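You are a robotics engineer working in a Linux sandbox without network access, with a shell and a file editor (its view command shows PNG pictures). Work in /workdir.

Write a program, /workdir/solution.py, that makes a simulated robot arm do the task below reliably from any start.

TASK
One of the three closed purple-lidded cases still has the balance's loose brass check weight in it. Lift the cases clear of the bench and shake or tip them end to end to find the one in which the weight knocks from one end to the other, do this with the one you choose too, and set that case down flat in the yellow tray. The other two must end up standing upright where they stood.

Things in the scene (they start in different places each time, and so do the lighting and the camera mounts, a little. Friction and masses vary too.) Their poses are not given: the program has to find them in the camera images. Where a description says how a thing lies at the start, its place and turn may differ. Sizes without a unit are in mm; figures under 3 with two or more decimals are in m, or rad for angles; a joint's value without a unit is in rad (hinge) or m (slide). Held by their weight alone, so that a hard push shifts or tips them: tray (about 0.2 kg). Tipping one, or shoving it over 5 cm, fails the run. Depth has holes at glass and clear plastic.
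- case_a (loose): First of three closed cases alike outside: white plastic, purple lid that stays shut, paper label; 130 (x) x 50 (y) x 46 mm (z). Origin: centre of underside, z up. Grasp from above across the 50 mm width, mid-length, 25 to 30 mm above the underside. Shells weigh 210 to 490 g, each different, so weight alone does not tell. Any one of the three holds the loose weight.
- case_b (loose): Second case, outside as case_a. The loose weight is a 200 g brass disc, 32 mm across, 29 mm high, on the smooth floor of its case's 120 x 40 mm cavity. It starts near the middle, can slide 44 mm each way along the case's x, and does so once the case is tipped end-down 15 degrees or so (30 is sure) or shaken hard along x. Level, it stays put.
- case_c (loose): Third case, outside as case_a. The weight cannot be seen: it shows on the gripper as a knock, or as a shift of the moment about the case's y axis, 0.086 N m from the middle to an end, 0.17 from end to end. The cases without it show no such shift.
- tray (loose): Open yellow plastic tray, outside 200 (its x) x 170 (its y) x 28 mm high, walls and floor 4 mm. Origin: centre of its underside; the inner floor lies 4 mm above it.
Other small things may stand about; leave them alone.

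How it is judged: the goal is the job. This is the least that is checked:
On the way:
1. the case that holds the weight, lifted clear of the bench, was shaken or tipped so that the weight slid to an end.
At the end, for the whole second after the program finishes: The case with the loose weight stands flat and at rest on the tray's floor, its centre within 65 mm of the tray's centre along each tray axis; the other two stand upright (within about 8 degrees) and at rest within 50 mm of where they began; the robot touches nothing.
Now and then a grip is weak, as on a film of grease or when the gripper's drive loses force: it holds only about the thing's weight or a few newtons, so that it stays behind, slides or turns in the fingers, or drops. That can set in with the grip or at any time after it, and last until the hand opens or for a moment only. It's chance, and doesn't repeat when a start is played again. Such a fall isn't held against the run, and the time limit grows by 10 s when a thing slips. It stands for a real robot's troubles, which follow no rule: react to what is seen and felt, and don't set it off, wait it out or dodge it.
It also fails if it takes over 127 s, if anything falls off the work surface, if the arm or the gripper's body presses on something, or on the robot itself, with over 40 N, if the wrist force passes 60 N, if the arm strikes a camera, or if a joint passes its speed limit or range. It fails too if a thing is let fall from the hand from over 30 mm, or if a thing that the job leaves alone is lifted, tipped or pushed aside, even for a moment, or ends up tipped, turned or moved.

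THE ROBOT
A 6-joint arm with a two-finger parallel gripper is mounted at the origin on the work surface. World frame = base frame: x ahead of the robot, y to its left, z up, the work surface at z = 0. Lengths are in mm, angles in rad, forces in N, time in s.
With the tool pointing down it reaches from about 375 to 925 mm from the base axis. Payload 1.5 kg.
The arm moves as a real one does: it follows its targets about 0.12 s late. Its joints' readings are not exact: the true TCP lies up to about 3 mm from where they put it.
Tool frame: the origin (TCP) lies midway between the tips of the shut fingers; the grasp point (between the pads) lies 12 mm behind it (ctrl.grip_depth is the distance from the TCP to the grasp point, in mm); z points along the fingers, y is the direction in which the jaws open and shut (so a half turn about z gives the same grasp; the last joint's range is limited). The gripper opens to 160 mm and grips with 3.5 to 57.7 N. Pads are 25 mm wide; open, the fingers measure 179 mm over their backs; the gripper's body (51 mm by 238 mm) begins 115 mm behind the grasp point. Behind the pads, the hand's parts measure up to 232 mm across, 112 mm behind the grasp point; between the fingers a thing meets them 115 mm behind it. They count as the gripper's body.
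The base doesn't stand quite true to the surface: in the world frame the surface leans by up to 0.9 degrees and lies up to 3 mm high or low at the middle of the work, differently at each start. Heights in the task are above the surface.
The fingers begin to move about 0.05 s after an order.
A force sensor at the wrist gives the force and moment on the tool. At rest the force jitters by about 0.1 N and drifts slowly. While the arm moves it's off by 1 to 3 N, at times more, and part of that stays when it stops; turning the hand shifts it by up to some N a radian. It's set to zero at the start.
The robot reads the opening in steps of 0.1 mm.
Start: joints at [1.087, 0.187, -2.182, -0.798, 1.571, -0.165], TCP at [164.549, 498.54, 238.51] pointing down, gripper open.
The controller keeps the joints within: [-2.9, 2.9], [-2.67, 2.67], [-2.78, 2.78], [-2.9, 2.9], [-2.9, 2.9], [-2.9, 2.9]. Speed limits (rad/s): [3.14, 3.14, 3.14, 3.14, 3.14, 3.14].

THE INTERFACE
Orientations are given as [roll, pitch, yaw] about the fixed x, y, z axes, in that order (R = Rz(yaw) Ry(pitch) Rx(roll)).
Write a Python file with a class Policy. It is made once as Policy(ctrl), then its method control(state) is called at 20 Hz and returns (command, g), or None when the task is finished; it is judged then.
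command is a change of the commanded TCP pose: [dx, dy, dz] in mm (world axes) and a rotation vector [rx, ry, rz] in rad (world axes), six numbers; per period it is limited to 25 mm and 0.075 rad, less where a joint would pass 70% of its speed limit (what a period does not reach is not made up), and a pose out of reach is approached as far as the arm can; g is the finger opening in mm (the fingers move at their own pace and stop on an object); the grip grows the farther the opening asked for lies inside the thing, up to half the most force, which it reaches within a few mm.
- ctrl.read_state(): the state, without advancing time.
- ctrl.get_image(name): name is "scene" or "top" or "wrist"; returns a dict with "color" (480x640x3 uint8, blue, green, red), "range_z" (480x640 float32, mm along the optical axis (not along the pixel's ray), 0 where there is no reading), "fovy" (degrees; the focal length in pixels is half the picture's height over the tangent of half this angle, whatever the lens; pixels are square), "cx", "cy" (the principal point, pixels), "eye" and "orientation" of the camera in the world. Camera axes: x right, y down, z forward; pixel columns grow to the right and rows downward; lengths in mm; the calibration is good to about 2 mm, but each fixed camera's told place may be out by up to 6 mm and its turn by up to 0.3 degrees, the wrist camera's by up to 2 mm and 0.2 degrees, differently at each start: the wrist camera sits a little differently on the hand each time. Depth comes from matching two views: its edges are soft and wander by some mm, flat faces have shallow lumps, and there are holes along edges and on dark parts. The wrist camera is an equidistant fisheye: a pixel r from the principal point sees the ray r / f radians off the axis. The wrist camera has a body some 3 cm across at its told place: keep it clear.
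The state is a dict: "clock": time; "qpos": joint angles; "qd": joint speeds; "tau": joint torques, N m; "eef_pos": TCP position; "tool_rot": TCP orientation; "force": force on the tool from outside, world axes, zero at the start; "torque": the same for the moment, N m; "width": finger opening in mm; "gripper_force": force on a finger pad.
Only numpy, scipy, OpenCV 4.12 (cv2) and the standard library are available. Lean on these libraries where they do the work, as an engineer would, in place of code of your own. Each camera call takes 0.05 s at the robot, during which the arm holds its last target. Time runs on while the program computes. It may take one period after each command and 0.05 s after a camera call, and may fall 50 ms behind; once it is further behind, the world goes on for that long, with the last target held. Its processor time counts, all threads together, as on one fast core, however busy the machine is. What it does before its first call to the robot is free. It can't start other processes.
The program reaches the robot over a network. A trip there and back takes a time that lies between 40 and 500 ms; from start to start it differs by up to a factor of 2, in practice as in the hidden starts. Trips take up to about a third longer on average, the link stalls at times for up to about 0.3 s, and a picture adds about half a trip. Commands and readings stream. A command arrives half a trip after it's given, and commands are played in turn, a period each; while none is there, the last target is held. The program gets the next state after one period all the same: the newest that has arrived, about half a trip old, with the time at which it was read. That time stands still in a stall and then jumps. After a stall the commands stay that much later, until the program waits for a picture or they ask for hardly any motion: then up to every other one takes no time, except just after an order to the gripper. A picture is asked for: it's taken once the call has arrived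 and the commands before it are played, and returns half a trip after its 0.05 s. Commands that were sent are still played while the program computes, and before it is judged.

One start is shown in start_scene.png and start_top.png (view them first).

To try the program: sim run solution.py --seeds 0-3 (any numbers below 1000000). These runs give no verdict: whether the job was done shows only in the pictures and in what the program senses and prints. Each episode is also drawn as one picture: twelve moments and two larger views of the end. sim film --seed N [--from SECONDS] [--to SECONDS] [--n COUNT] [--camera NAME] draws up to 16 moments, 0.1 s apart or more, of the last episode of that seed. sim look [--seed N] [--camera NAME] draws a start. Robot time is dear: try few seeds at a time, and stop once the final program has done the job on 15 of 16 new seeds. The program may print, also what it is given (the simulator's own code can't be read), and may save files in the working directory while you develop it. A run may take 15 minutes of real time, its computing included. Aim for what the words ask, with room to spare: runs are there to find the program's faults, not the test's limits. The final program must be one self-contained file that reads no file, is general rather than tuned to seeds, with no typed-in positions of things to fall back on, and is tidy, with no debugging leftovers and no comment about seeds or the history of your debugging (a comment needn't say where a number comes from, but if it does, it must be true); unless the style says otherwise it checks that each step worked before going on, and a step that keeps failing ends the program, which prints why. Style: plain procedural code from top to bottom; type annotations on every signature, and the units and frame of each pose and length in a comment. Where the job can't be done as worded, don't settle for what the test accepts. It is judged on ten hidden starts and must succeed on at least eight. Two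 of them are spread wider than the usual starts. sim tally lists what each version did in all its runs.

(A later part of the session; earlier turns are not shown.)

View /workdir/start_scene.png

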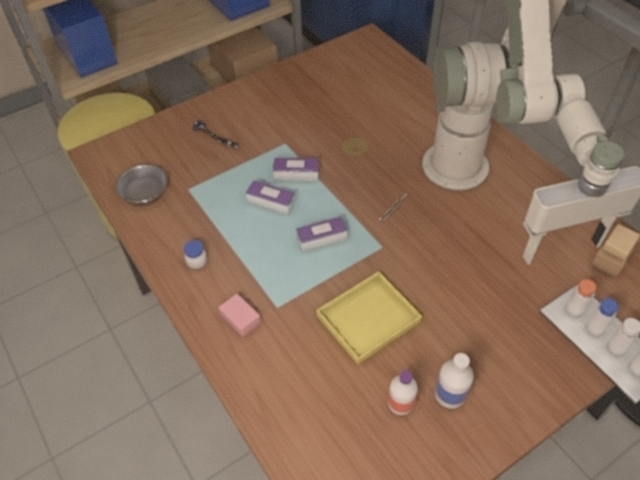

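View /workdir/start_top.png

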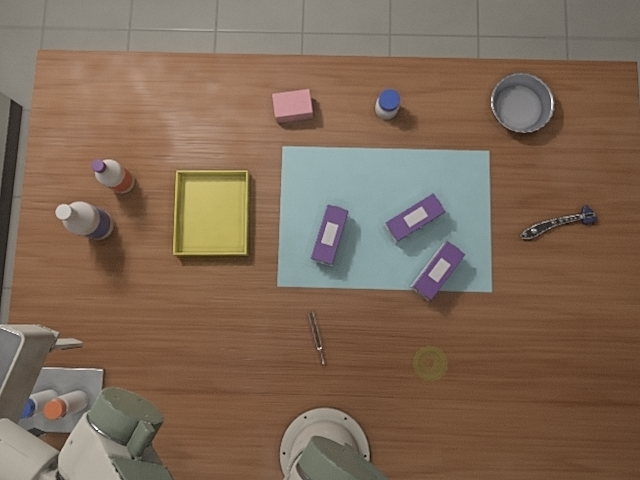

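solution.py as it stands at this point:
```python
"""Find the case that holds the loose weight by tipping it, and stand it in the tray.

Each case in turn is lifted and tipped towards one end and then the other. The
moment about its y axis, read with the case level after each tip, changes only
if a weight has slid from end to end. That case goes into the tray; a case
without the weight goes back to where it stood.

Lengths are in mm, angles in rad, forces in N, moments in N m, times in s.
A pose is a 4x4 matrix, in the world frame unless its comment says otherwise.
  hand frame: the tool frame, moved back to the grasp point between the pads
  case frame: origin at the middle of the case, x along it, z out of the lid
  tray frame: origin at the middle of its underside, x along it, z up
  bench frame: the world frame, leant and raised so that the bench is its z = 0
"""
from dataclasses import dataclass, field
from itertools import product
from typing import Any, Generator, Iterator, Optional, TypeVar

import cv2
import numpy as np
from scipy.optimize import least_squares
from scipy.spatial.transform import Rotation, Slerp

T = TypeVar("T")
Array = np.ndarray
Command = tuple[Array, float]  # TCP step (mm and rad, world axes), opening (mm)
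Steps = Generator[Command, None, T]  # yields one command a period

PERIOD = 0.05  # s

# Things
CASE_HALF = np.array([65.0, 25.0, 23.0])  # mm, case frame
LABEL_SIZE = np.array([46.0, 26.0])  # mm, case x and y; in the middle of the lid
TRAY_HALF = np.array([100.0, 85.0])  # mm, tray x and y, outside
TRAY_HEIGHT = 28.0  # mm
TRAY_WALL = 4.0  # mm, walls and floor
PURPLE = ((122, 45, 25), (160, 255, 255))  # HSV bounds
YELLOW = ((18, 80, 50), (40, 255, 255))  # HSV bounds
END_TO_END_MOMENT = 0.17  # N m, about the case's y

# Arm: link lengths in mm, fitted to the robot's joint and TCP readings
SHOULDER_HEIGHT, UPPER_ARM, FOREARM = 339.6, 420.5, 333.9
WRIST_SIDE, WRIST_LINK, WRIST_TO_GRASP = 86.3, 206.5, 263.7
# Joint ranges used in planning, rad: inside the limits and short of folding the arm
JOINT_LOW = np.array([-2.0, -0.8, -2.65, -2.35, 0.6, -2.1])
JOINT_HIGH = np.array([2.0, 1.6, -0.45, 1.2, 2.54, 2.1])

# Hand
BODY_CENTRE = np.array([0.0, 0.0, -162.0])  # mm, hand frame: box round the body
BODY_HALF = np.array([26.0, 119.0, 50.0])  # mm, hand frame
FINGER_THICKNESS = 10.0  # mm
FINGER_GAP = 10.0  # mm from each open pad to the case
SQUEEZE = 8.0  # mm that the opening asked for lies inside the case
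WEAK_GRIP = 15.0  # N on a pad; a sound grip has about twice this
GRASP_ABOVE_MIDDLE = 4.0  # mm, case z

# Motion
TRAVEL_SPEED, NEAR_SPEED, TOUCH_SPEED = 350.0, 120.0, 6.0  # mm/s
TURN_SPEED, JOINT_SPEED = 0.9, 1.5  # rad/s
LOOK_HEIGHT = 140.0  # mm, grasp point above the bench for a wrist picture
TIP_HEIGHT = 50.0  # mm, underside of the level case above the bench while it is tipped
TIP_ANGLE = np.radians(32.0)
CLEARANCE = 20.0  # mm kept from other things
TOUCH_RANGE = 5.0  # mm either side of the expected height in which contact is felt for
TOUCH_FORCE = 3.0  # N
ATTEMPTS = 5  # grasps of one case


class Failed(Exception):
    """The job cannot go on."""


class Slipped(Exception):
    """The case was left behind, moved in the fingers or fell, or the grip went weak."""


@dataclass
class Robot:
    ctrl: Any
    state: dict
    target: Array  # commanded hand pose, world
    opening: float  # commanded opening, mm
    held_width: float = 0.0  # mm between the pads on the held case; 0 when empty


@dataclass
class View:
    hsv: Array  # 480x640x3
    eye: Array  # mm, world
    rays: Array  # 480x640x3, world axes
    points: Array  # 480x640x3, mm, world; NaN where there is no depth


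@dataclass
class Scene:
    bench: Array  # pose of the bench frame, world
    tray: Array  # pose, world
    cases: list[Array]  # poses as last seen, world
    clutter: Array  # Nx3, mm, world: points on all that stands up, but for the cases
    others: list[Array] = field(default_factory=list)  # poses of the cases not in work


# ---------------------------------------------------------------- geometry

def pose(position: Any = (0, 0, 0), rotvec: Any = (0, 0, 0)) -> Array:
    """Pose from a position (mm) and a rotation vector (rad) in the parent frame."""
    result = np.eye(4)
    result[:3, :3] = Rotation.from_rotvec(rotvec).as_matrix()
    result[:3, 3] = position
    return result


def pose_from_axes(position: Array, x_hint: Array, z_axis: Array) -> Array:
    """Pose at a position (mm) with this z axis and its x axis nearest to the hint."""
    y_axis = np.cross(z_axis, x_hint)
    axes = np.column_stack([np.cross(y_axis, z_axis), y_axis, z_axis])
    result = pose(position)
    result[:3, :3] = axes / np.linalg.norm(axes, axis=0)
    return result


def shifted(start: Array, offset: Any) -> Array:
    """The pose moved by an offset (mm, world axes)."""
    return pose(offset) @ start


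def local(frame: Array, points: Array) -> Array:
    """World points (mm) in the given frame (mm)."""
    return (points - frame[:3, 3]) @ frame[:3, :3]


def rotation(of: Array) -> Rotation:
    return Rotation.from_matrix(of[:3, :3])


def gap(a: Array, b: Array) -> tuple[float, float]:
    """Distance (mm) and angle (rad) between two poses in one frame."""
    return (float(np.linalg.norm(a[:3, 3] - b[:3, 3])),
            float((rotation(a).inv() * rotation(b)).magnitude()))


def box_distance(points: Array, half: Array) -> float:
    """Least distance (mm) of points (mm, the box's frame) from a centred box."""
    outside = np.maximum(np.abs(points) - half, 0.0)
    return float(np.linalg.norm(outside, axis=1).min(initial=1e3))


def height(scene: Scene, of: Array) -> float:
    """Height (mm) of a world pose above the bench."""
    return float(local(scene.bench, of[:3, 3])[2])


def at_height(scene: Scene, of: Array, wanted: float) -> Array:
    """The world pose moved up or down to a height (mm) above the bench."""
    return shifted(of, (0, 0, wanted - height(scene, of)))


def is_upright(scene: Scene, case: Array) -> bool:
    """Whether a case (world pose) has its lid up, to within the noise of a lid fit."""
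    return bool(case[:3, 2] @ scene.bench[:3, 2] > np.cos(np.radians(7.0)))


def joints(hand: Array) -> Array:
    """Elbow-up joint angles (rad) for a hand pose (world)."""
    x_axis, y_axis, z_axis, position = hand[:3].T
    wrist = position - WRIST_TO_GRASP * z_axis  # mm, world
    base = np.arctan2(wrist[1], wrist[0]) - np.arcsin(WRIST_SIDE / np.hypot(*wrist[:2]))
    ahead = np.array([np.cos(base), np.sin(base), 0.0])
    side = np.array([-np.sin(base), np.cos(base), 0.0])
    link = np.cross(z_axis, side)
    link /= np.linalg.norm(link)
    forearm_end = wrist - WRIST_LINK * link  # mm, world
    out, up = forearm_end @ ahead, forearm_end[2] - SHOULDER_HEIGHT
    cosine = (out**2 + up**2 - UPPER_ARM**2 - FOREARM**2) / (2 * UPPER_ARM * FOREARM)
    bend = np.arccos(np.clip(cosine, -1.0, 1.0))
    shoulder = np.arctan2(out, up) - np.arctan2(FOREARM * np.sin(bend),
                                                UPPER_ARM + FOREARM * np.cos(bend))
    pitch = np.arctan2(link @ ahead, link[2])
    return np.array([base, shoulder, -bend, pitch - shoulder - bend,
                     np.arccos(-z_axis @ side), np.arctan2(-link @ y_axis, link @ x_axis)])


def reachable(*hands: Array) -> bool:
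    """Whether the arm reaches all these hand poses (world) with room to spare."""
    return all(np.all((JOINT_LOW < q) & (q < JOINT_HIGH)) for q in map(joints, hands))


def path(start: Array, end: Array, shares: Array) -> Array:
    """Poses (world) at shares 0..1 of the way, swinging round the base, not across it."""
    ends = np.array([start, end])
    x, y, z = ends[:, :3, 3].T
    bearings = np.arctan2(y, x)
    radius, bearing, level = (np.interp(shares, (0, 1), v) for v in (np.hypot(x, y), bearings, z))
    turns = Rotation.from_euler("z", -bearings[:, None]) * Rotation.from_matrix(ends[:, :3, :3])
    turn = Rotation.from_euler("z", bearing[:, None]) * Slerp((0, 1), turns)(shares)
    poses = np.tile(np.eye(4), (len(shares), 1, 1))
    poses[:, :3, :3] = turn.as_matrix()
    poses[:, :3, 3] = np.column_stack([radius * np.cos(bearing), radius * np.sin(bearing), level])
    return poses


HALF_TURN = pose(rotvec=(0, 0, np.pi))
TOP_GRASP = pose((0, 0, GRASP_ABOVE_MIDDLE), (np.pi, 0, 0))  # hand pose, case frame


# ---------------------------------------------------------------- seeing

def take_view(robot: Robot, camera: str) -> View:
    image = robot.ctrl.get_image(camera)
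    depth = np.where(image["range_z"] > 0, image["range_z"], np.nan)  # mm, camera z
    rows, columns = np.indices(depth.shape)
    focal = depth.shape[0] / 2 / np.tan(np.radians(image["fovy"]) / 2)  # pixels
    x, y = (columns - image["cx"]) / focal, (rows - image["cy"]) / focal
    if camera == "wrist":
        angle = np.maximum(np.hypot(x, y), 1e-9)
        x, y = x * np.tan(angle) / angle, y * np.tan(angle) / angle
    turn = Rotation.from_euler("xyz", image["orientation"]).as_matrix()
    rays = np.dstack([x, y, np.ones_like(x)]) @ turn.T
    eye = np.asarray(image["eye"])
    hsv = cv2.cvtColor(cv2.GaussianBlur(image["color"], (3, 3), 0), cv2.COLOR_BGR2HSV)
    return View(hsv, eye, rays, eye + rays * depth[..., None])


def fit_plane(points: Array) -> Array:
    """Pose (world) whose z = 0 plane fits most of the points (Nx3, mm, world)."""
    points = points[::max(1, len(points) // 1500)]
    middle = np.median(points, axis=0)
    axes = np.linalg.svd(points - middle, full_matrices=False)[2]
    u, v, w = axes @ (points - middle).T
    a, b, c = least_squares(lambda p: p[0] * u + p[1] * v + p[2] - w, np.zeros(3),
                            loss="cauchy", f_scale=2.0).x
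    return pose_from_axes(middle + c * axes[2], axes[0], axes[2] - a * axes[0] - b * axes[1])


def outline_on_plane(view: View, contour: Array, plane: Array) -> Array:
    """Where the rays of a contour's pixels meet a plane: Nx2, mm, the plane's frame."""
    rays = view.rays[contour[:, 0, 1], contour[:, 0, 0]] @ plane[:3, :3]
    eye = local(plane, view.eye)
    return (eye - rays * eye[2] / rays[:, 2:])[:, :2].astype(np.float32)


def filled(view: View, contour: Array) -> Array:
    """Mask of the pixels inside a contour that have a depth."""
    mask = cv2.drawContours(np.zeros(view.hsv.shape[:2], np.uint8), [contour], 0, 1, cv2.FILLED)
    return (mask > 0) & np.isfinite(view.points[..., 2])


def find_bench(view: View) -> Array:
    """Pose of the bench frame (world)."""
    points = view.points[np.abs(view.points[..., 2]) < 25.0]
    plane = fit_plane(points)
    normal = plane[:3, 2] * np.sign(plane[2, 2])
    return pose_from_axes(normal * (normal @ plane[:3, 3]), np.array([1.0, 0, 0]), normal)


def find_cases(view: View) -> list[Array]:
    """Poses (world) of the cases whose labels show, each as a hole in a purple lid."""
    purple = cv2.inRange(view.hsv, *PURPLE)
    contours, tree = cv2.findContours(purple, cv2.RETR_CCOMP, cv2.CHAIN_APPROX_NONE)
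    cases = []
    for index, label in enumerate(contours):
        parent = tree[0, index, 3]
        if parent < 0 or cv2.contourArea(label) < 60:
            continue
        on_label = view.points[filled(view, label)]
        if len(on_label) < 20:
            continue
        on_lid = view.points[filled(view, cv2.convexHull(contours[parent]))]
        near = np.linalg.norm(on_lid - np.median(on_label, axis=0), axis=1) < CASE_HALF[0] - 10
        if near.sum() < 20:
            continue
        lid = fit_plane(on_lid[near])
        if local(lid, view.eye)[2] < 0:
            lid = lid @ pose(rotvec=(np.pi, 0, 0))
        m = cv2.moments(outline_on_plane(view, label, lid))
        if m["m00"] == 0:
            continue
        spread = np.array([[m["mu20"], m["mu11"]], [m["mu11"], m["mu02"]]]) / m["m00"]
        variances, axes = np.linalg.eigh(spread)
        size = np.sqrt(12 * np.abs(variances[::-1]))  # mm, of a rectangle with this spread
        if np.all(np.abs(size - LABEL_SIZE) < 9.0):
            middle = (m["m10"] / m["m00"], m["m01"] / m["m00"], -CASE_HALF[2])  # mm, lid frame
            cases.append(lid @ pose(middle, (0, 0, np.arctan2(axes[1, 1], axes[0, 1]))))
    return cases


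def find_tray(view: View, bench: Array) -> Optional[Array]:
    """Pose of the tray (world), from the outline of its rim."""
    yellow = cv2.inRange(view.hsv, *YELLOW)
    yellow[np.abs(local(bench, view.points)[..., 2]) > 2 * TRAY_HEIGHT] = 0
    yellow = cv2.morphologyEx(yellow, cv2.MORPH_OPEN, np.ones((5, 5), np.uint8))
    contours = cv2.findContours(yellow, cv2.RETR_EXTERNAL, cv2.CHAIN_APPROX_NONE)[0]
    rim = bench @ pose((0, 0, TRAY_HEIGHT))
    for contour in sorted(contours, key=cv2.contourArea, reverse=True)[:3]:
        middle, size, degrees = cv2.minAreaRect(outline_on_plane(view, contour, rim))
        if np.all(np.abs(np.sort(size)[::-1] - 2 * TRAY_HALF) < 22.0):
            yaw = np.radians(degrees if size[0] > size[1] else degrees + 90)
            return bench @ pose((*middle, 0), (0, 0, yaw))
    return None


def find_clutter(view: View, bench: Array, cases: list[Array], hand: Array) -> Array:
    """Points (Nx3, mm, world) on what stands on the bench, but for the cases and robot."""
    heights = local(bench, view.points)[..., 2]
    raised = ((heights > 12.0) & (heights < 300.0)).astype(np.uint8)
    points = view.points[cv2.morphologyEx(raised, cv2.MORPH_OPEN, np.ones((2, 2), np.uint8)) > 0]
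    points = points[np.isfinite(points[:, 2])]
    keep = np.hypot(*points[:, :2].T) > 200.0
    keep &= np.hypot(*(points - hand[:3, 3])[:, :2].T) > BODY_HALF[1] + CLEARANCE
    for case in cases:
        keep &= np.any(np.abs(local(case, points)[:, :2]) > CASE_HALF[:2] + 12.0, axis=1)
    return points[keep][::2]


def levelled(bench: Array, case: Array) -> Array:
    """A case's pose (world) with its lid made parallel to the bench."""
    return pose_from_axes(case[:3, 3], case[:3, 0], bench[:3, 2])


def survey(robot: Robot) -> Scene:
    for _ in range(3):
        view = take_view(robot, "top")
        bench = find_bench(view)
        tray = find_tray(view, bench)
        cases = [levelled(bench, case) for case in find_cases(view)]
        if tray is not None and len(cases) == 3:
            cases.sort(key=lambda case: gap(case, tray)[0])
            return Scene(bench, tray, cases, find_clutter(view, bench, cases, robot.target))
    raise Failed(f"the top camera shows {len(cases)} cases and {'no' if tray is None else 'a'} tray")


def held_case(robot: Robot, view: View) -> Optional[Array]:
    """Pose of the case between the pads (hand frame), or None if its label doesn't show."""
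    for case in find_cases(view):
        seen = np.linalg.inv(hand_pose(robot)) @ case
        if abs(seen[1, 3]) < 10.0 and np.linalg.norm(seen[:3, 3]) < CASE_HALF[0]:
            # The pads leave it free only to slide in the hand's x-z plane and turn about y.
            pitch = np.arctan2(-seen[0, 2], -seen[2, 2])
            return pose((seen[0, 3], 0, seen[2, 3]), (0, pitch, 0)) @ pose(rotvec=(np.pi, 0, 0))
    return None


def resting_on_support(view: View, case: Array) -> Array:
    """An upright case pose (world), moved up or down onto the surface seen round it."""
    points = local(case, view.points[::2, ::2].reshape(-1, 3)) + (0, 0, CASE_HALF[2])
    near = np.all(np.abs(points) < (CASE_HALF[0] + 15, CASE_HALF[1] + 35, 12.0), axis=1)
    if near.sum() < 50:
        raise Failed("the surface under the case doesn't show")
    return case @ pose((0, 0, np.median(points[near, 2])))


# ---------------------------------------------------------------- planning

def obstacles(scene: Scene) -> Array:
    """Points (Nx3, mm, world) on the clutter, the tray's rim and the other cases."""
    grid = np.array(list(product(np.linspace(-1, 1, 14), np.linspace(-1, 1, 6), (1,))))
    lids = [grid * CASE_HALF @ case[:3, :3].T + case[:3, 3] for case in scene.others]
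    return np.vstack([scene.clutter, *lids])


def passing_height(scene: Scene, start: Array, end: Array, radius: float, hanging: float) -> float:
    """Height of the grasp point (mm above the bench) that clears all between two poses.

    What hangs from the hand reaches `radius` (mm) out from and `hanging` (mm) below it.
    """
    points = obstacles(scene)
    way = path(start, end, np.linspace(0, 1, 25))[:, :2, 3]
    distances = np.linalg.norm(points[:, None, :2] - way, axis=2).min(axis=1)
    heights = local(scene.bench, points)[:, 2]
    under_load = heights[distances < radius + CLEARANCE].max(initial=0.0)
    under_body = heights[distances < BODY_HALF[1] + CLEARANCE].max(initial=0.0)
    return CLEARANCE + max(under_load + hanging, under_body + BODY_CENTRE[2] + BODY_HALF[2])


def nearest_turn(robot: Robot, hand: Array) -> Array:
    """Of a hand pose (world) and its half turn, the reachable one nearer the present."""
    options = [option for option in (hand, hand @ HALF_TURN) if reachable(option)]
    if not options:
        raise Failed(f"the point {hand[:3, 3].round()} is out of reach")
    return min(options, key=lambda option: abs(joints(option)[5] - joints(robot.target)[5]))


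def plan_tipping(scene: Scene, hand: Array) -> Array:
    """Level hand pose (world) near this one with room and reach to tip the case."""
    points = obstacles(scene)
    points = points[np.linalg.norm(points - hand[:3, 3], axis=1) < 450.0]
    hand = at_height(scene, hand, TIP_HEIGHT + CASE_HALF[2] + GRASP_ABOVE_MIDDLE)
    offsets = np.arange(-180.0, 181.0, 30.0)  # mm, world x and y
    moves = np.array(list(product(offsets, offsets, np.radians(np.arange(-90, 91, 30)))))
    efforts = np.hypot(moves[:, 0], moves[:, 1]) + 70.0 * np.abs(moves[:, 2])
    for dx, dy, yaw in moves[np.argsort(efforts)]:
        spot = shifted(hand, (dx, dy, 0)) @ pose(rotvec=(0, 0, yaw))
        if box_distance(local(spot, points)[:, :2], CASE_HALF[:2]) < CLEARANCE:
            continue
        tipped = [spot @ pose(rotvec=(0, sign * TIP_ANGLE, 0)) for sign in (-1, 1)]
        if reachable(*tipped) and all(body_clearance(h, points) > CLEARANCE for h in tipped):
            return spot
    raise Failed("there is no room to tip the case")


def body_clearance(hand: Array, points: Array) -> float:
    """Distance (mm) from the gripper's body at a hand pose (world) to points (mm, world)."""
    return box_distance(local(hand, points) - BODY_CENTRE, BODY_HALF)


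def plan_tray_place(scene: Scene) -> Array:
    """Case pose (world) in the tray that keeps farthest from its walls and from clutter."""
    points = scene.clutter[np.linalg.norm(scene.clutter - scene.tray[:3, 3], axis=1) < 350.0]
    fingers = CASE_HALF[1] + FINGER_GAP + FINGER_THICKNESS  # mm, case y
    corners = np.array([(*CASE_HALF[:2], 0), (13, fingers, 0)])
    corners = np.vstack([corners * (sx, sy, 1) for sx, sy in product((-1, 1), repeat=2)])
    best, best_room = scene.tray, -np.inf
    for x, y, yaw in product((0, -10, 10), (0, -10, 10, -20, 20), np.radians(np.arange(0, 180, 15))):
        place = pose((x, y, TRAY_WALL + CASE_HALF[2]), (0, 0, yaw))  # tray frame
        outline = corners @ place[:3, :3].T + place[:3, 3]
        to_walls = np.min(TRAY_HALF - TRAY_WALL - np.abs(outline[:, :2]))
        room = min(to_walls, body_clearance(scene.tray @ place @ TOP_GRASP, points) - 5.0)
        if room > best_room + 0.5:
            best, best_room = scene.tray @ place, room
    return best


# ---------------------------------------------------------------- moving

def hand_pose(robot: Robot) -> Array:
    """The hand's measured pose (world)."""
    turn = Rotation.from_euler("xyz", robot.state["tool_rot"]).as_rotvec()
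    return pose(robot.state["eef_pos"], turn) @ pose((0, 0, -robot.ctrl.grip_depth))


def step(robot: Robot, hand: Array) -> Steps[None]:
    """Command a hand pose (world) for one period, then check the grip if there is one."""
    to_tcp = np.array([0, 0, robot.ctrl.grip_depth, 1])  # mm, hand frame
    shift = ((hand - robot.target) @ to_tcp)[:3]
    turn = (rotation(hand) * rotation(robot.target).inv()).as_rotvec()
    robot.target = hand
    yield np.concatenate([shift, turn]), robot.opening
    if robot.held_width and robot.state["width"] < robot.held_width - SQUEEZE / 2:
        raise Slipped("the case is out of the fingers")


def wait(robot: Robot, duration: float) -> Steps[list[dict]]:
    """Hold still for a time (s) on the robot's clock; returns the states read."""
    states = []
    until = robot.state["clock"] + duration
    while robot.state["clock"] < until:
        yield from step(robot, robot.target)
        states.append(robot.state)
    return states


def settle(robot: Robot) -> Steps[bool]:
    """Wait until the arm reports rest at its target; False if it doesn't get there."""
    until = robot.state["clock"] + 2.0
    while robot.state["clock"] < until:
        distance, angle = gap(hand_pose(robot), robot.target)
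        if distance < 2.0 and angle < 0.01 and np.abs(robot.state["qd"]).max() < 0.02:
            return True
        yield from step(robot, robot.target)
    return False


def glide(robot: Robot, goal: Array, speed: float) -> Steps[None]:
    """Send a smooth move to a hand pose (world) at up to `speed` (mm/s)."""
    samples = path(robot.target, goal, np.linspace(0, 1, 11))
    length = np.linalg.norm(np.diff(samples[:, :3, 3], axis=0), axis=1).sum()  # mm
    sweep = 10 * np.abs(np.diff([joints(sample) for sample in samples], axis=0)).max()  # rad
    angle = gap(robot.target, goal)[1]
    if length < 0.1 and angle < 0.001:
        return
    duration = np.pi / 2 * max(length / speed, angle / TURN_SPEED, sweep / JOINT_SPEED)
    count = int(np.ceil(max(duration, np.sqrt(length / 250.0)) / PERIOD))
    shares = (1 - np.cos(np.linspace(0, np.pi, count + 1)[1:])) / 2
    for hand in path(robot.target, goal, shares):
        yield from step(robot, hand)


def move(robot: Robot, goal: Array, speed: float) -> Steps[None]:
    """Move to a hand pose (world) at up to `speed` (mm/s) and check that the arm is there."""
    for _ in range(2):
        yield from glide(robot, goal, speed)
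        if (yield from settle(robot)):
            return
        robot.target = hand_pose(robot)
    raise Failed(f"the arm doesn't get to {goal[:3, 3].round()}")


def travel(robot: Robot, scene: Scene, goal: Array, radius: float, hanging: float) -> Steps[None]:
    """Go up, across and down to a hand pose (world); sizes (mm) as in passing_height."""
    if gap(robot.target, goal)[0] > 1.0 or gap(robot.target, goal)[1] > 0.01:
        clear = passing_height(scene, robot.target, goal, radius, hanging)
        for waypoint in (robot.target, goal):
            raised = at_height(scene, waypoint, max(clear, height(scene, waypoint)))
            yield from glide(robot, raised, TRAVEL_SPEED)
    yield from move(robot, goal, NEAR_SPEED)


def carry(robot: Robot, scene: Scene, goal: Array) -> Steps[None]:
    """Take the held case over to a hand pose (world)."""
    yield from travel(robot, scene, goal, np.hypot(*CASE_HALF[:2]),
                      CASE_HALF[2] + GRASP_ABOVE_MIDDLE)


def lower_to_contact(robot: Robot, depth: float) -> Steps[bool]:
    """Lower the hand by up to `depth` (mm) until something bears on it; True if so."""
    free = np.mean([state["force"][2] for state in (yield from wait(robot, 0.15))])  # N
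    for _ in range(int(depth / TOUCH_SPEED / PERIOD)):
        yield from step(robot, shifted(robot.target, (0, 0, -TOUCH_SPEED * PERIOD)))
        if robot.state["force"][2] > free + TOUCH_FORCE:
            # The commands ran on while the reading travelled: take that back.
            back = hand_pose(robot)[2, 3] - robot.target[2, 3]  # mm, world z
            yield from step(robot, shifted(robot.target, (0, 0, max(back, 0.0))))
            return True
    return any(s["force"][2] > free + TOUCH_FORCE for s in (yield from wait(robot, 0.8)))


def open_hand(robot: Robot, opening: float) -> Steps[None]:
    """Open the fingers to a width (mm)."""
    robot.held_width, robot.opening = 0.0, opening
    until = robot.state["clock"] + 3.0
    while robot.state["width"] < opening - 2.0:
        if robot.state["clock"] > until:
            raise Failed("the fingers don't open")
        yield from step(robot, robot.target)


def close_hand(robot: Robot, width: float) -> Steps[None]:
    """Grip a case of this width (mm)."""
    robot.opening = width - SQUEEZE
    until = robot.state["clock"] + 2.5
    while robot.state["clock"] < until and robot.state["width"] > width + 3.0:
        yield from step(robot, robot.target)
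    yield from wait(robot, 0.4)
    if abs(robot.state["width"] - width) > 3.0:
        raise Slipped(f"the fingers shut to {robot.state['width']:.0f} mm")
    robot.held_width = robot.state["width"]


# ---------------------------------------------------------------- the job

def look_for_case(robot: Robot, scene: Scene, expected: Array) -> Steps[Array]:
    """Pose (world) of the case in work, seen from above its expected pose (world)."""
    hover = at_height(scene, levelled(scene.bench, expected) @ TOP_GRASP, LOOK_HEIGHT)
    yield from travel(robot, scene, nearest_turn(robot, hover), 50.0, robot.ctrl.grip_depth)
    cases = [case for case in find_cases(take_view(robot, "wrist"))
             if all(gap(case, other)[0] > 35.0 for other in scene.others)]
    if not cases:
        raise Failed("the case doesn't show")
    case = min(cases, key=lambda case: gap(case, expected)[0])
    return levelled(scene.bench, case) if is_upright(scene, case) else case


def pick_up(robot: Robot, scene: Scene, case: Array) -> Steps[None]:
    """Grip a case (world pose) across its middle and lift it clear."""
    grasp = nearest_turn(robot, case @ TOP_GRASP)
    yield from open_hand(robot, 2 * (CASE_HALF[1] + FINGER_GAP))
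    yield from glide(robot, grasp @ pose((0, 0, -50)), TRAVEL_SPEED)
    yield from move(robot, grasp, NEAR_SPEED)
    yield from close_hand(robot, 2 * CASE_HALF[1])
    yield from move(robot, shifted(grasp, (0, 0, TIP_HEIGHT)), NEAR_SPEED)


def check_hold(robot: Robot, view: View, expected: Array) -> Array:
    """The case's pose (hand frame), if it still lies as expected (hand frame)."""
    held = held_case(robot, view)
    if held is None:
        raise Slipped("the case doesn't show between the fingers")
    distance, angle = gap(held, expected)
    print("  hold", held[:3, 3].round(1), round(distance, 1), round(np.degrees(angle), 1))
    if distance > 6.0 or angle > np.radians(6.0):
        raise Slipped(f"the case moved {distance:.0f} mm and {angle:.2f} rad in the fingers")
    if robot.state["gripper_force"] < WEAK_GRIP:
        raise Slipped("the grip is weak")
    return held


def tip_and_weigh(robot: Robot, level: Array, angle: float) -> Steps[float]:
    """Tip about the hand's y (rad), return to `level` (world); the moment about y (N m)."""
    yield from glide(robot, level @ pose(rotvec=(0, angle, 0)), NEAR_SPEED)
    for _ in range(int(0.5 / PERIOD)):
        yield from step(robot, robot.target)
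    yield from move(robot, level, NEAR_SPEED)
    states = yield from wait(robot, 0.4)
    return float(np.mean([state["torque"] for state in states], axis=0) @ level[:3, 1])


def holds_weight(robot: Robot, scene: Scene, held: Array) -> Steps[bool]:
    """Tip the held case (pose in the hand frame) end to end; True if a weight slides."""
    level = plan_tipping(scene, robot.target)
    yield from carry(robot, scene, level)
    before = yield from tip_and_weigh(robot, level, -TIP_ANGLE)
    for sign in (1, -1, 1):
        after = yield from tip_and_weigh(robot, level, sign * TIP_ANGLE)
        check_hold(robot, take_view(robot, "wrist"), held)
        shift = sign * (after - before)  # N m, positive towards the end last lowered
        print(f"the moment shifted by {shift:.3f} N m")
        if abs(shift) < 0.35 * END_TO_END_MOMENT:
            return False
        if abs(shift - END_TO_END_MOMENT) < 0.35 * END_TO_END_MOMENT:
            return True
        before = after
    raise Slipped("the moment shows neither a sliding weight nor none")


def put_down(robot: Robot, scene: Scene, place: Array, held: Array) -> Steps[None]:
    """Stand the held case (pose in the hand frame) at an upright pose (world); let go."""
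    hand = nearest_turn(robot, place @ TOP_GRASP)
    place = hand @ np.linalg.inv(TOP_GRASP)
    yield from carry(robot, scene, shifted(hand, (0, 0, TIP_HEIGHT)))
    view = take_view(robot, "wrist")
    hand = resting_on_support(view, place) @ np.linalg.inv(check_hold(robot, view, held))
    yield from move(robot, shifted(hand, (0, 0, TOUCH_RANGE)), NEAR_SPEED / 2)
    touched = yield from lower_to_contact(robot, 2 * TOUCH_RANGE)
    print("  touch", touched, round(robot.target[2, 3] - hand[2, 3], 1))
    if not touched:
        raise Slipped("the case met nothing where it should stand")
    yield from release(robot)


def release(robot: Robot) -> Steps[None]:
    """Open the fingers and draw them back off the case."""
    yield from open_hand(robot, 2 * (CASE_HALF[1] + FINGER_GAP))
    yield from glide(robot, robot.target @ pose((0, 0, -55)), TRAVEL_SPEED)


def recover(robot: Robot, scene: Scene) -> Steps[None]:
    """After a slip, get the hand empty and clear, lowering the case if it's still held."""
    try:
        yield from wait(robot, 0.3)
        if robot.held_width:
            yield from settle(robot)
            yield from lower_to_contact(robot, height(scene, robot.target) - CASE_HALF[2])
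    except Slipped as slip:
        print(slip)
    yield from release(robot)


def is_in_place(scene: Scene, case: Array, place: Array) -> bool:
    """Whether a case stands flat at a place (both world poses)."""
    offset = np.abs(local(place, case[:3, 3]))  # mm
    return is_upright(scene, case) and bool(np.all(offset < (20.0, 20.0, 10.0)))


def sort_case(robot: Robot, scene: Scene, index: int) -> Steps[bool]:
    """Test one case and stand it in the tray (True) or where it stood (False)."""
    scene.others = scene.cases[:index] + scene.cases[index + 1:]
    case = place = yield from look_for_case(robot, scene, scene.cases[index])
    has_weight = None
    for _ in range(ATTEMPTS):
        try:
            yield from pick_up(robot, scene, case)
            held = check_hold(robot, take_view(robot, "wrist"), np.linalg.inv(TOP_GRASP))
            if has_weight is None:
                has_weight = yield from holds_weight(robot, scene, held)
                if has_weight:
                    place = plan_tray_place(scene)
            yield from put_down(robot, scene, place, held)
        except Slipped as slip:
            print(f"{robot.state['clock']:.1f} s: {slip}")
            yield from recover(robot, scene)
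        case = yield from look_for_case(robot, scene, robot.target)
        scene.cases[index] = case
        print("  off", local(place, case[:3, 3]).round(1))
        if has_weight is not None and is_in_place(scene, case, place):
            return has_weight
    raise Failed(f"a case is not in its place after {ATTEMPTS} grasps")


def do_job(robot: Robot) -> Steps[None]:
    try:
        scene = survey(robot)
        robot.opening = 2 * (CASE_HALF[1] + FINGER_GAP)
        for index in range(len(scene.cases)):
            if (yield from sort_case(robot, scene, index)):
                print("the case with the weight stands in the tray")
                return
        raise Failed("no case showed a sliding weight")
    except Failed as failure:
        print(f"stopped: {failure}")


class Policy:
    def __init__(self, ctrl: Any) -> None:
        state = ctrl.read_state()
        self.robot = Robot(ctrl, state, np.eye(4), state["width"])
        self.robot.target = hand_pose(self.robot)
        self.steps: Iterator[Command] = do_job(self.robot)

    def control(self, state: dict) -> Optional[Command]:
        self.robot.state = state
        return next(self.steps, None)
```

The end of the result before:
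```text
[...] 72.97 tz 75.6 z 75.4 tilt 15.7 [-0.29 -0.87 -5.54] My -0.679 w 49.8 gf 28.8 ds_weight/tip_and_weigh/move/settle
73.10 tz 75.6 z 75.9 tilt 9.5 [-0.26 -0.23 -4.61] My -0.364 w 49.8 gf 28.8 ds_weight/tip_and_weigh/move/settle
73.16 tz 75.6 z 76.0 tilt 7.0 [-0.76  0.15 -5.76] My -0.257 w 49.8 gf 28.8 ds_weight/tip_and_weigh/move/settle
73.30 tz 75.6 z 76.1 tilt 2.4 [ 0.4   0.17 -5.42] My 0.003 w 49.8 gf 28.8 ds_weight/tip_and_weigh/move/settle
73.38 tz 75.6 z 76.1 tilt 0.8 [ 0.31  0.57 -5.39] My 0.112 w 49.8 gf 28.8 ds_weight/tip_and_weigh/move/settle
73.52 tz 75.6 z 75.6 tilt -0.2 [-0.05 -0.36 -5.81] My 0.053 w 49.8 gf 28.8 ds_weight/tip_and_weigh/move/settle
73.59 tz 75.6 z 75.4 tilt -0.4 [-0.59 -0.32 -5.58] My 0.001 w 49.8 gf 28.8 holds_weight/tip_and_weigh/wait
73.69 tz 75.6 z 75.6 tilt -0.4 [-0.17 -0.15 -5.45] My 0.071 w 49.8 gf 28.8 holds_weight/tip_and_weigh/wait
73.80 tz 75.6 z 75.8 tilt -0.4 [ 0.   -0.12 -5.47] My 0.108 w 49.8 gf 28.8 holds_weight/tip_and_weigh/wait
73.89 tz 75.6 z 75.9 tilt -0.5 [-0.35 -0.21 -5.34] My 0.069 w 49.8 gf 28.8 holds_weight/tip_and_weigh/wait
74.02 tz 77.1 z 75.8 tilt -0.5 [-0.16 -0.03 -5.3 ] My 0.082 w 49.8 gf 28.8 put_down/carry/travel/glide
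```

```bash
cd /workdir; cat > ed.py <<'E'
import re
s=open('solution.py').read()
def fn(name,new):
    global s
    m=re.search(r'^def '+name+r'\(.*?(?=^\S(?<![ )])|\Z)',s[:],re.S|re.M) if False else None
    i=s.index('\ndef '+name+'(')+1
    j=s.index('\n\n\n',i)
    s=s[:i]+new.strip('\n')+s[j:]
def rep(a,b):
    global s
    assert s.count(a)==1,(a,s.count(a)); s=s.replace(a,b)
def save(): open('solution.py','w').write(s)
E
cat > e1.py <<'E'
import ed
from ed import fn,rep,save
rep('''TRAVEL_SPEED, NEAR_SPEED, TOUCH_SPEED = 350.0, 120.0, 6.0  # mm/s''','''TRAVEL_SPEED, NEAR_SPEED, TOUCH_SPEED = 350.0, 120.0, 12.0  # mm/s''')
rep('''TOUCH_RANGE = 5.0  # mm either side of the expected height in which contact is felt for
''','''TOUCH_FROM, TOUCH_TO = 2.0, -8.0  # mm about the expected height: where contact is felt for
TOUCH_LEAD = 2.0  # mm that the command may run ahead of the reading; 1 mm presses some 10 N
''')
fn('settle','''
def settle(robot: Robot, tolerance: float) -> Steps[None]:
    """Wait until the arm reports rest within `tolerance` (mm) of its target."""
    until = robot.state["clock"] + 2.5
    while (gap(hand_pose(robot), robot.target)[0] > tolerance
           or gap(hand_pose(robot), robot.target)[1] > tolerance / WRIST_TO_GRASP
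           or np.abs(robot.state["qd"]).max() > 0.02):
        if robot.state["clock"] > until:
            raise Failed(f"the arm doesn't get to {robot.target[:3, 3].round()}")
        yield from step(robot, robot.target)


def dwell(robot: Robot, duration: float) -> Steps[None]:
    """Queue a pause (s) behind the commands already sent."""
    for _ in range(round(duration / PERIOD)):
        yield from step(robot, robot.target)


def wrist_view(robot: Robot) -> Steps[View]:
    """A wrist picture, taken once the arm has caught up with its commands."""
    yield from dwell(robot, 0.25)
    view = take_view(robot, "wrist")
    yield from step(robot, robot.target)
    return view
''')
fn('move','''
def move(robot: Robot, goal: Array, speed: float) -> Steps[None]:
    """Move to a hand pose (world) at up to `speed` (mm/s) and check that the arm is there."""
    yield from glide(robot, goal, speed)
    yield from settle(robot, 3.0)
''')
fn('travel','''
def travel(robot: Robot, scene: Scene, goal: Array, radius: float, hanging: float) -> Steps[None]:
    """Go up, across and down to a hand pose (world); sizes (mm) as in passing_height."""
    across = np.linalg.norm(goal[:2, 3] - robot.target[:2, 3])  # mm
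    if across > 8.0 or gap(robot.target, goal)[1] > 0.1:
        clear = passing_height(scene, robot.target, goal, radius, hanging)
        for waypoint in (robot.target, goal):
            raised = at_height(scene, waypoint, max(clear, height(scene, waypoint)))
            yield from glide(robot, raised, TRAVEL_SPEED)
    yield from glide(robot, goal, TRAVEL_SPEED)
''')
fn('lower_to_contact','''
def lower_to_contact(robot: Robot, depth: float, lead: float) -> Steps[bool]:
    """Lower the hand by up to `depth` (mm) until something bears on it; True if so.

    The command stays within `lead` (mm) of the last reading, which bounds the force
    however late the readings come.
    """
    free = np.mean([state["force"][2] for state in (yield from wait(robot, 0.1))])  # N
    lowest = robot.target[2, 3] - depth  # mm, world z
    until = robot.state["clock"] + 2.0 + 1.5 * depth / lead
    while robot.state["force"][2] < free + TOUCH_FORCE:
        measured, commanded = hand_pose(robot)[2, 3], robot.target[2, 3]  # mm, world z
        if measured < lowest + 1.0 or robot.state["clock"] > until:
            return False
        wanted = max(commanded - TOUCH_SPEED * PERIOD, measured - lead, lowest)
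        yield from step(robot, shifted(robot.target, (0, 0, min(wanted - commanded, 0.0))))
    yield from step(robot, shifted(robot.target, (0, 0, hand_pose(robot)[2, 3] - robot.target[2, 3])))
    return True
''')
rep('''    yield from wait(robot, 0.4)
    if abs(''','''    yield from wait(robot, 0.2)
    if abs(''')
rep('''    robot.held_width = robot.state["width"]
''','''    if robot.state["gripper_force"] < WEAK_GRIP:
        raise Slipped("the grip is weak")
    robot.held_width = robot.state["width"]
''')
rep('''    cases = [case for case in find_cases(take_view(robot, "wrist"))
''','''    view = yield from wrist_view(robot)
    # The arm starts some mm off its commanded pose; at rest after a move the two agree.
    yield from settle(robot, 15.0)
    robot.target = hand_pose(robot)
    cases = [case for case in find_cases(view)
''')
rep("yield from move(robot, shifted(grasp, (0, 0, TIP_HEIGHT)), NEAR_SPEED)","yield from glide(robot, shifted(grasp, (0, 0, TIP_HEIGHT)), NEAR_SPEED)")
rep('''    for _ in range(int(0.5 / PERIOD)):
        yield from step(robot, robot.target)
''','''    yield from dwell(robot, 0.4)
''')
rep('''    hand = at_height(scene, hand, TIP_HEIGHT + CASE_HALF[2] + GRASP_ABOVE_MIDDLE)
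''','')
rep('''    view = take_view(robot, "wrist")
    hand = resting_on_support(view, place) @ np.linalg.inv(check_hold(robot, view, held))
    yield from move(robot, shifted(hand, (0, 0, TOUCH_RANGE)), NEAR_SPEED / 2)
    touched = yield from lower_to_contact(robot, 2 * TOUCH_RANGE)
''','''    view = yield from wrist_view(robot)
    yield from stand(robot, resting_on_support(view, place), check_hold(robot, view, held))


def stand(robot: Robot, place: Array, held: Array) -> Steps[None]:
    """Lower the held case (pose in the hand frame) onto a pose (world) just below; let go."""
    hand = place @ np.linalg.inv(held)
    yield from move(robot, shifted(hand, (0, 0, TOUCH_FROM)), 0.7 * NEAR_SPEED)
    touched = yield from lower_to_contact(robot, TOUCH_FROM - TOUCH_TO, TOUCH_LEAD)
''')
fn('recover','''
def recover(robot: Robot, scene: Scene) -> Steps[None]:
    """After a slip, get the hand empty and clear, lowering the case if it's still held."""
    try:
        if robot.held_width:
            view = yield from wrist_view(robot)
            held = held_case(robot, view)
            print("  recover", held)
            if held is not None:
                place = at_height(scene, levelled(scene.bench, robot.target @ held), CASE_HALF[2])
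                yield from stand(robot, resting_on_support(view, place), held)
                return
            yield from lower_to_contact(robot, height(scene, robot.target) - CASE_HALF[2], 2 * TOUCH_LEAD)
    except Slipped as slip:
        print(slip)
    yield from release(robot)
''')
rep('''        raise Slipped("the case is out of the fingers")''','''        robot.held_width = 0.0
        raise Slipped("the case is out of the fingers")''')
rep('''            held = check_hold(robot, take_view(robot, "wrist"), np.linalg.inv(TOP_GRASP))''','''            held = check_hold(robot, (yield from wrist_view(robot)), np.linalg.inv(TOP_GRASP))''')
save()
E
python3 e1.py; cat solution.py harness.txt > dev.py; time sim run dev.py --seeds 2-7
```

```text
seed 2: ran (61.0 s, 0.72 s of it while the program computed)
  peaks (forces smoothed over 0.04 s; joint_speed as a share of its limit): {'wrist_N': 7.86, 'joint_speed': 0.46}
  printed:
    data/run_217033434.pkl
      hold [-0.6  0.  12.1] 8.1 5.7
    9.5 s: the case moved 8 mm and 0.10 rad in the fingers
      recover [[ 9.94771650e-01 -1.25066150e-17  1.02124261e-01 -1.13016279e+00]
     [ 0.00000000e+00 -1.00000000e+00 -1.22464680e-16  0.00000000e+00]
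     [ 1.02124261e-01  1.21824392e-16 -9.94771650e-01  1.24965933e+01]
     [ 0.00000000e+00  0.00000000e+00  0.00000000e+00  1.00000000e+00]]
      touch True 0.5
      off [-1.9  0.2  0.1]
      hold [-1.5  0.   4.8] 1.7 0.5
      hold [-1.5  0.   4.8] 0.0 0.1
    the moment shifted by 0.001 N m
      hold [-1.3  0.   4.9] 0.2 0.0
      touch True -0.2
      off [1.3 0.5 0.1]
      hold [-0.6  0.   4. ] 0.6 0.3
      hold [-0.7  0.   4.2] 0.1 0.1
    the moment shifted by 0.181 N m
      hold [-1.1  0.   4.7] 0.8 0.0
      touch True 0.1
      off [ 1.7  0.6 -7.2]
    the case with the weight stands in the tray
seed 3: ran (72.58 s, 1.17 s of it while the program computed)
  peaks (forces smoothed over 0.04 s; joint_speed as a share of its limit): {'wrist_N': 11.78, 'joint_speed': 0.46}
  printed:
    data/run_217033434.pkl
      hold [-0.1  0.   3. ] 1.0 0.0
      hold [-0.5  0.   3.2] 0.4 0.0
    the moment shifted by 0.177 N m
      hold [-0.4  0.   3.3] 0.4 0.1
      touch True 0.0
      off [  1.3   1.5 -10.7]
      hold [-0.8  0.   4.3] 0.8 0.1
      hold [0.2 0.  3.4] 1.3 0.1
      touch True 1.2
      off [  0.7   1.5 -10.6]
      hold [-1.1  0.   4.5] 1.2 0.2
      hold [-0.8  0.   4.4] 0.3 0.1
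      touch True 0.5
      off [  1.4   1.4 -10.7]
      hold [-1.   0.   4.5] 1.1 0.3
      hold [-0.   0.   3.6] 1.3 0.2
      touch True 1.3
      off [  0.3   1.3 -10.7]
      hold [-1.1  0.   4.6] 1.3 0.2
      hold [-1.   0.   4.4] 0.3 0.1
      touch True 0.7
      off [  1.2   1.3 -10.6]
    stopped: a case is not in its place after 5 grasps
seed 4: ran (58.63 s, 1.13 s of it while the program computed)
  peaks (forces smoothed over 0.04 s; joint_speed as a share of its limit): {'wrist_N': 9.19, 'joint_speed': 0.47}
  printed:
    data/run_217033434.pkl
      hold [-0.5  0.   7.5] 3.6 0.2
      hold [-0.3  0.   7.6] 0.2 0.0
    the moment shifted by 0.009 N m
      hold [-0.4  0.   7.6] 0.1 0.0
      touch True -1.1
      off [ 1.2  0.6 -0.1]
    32.2 s: the case is out of the fingers
      off [-0.5  0.7 -0.1]
      hold [-0.5  0.   4.3] 0.6 0.2
      hold [-0.3  0.   4.4] 0.2 0.1
    the moment shifted by 0.188 N m
      hold [-0.8  0.   5. ] 0.9 0.0
      touch True -0.7
      off [-1.4 -0.9 -0.6]
    the case with the weight stands in the tray
seed 5: ran (105.88 s, 0.97 s of it while the program computed)
  peaks (forces smoothed over 0.04 s; joint_speed as a share of its limit): {'wrist_N': 8.82, 'joint_speed': 0.4}
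  printed:
    data/run_217033434.pkl
      hold [-1.   0.   3.4] 1.1 0.1
    19.5 s: the case doesn't show between the fingers
      recover None
      off [24.1 35.6 -0. ]
    34.9 s: the case doesn't show between the fingers
      recover None
      off [25.6 36.  -0.1]
    53.2 s: the case doesn't show between the fingers
      recover None
      off [27.2 36.4 -0. ]
    71.9 s: the case doesn't show between the fingers
      recover None
      off [27.7 36.9 -0.1]
    90.1 s: the case doesn't show between the fingers
      recover None
      off [29.6 37.9 -0.1]
    stopped: a case is not in its place after 5 grasps
seed 6: ran (57.58 s, 0.7 s of it while the program computed)
  peaks (forces smoothed over 0.04 s; joint_speed as a share of its limit): {'wrist_N': 23.82, 'joint_speed': 0.46}
  printed:
    data/run_217139114.pkl
      hold [-0.7  0.   3.5] 0.9 0.3
      hold [-0.5  0.   3.6] 0.2 0.0
    the moment shifted by 0.022 N m
      hold [-0.7  0.   3.6] 0.1 0.1
      touch True -0.1
      off [ 2.1  0.2 -0. ]
      hold [-0.2  0.   3.3] 0.7 0.4
      hold [-0.4  0.   3.5] 0.3 0.0
    the moment shifted by 0.172 N m
    44.2 s: the case doesn't show between the fingers
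      recover None
      off [ 2.5  1.8 -3.6]
    the case with the weight stands in the tray
seed 7: ran (67.55 s, 1.12 s of it while the program computed)
  peaks (forces smoothed over 0.04 s; joint_speed as a share of its limit): {'wrist_N': 12.96, 'joint_speed': 0.46}
  printed:
    data/run_217139659.pkl
      hold [-0.3  0.   4.1] 0.3 0.4
      hold [-0.2  0.   4.1] 0.1 0.0
    the moment shifted by -0.007 N m
      hold [-0.2  0.   4.1] 0.1 0.0
      touch True -0.4
      off [ 1.   0.5 -0.1]
      hold [-1.4  0.   5.1] 1.8 0.7
      hold [-1.3  0.   5.1] 0.1 0.0
    the moment shifted by 0.003 N m
      hold [-1.   0.   5.1] 0.4 0.1
      touch True 0.1
      off [ 0.9  1.5 -0. ]
      hold [0.  0.  3.6] 0.4 0.3
      hold [-0.1  0.   3.7] 0.2 0.0
    the moment shifted by 0.179 N m
      hold [-2.3  0.   6.2] 3.5 0.4
      touch True -1.5
      off [2.7 2.  3.3]
    the case with the weight stands in the tray
seed 2 drawn, picture: /workdir/pics/film_9_2.png
seed 3 drawn, picture: /workdir/pics/film_9_3.png
seed 4 drawn, picture: /workdir/pics/film_9_4.png
seed 5 drawn, picture: /workdir/pics/film_9_5.png
seed 6 drawn, picture: /workdir/pics/film_9_6.png
seed 7 drawn, picture: /workdir/pics/film_9_7.png
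6 run

real	3m36.334s
user	0m0.051s
sys	0m0.039s
```

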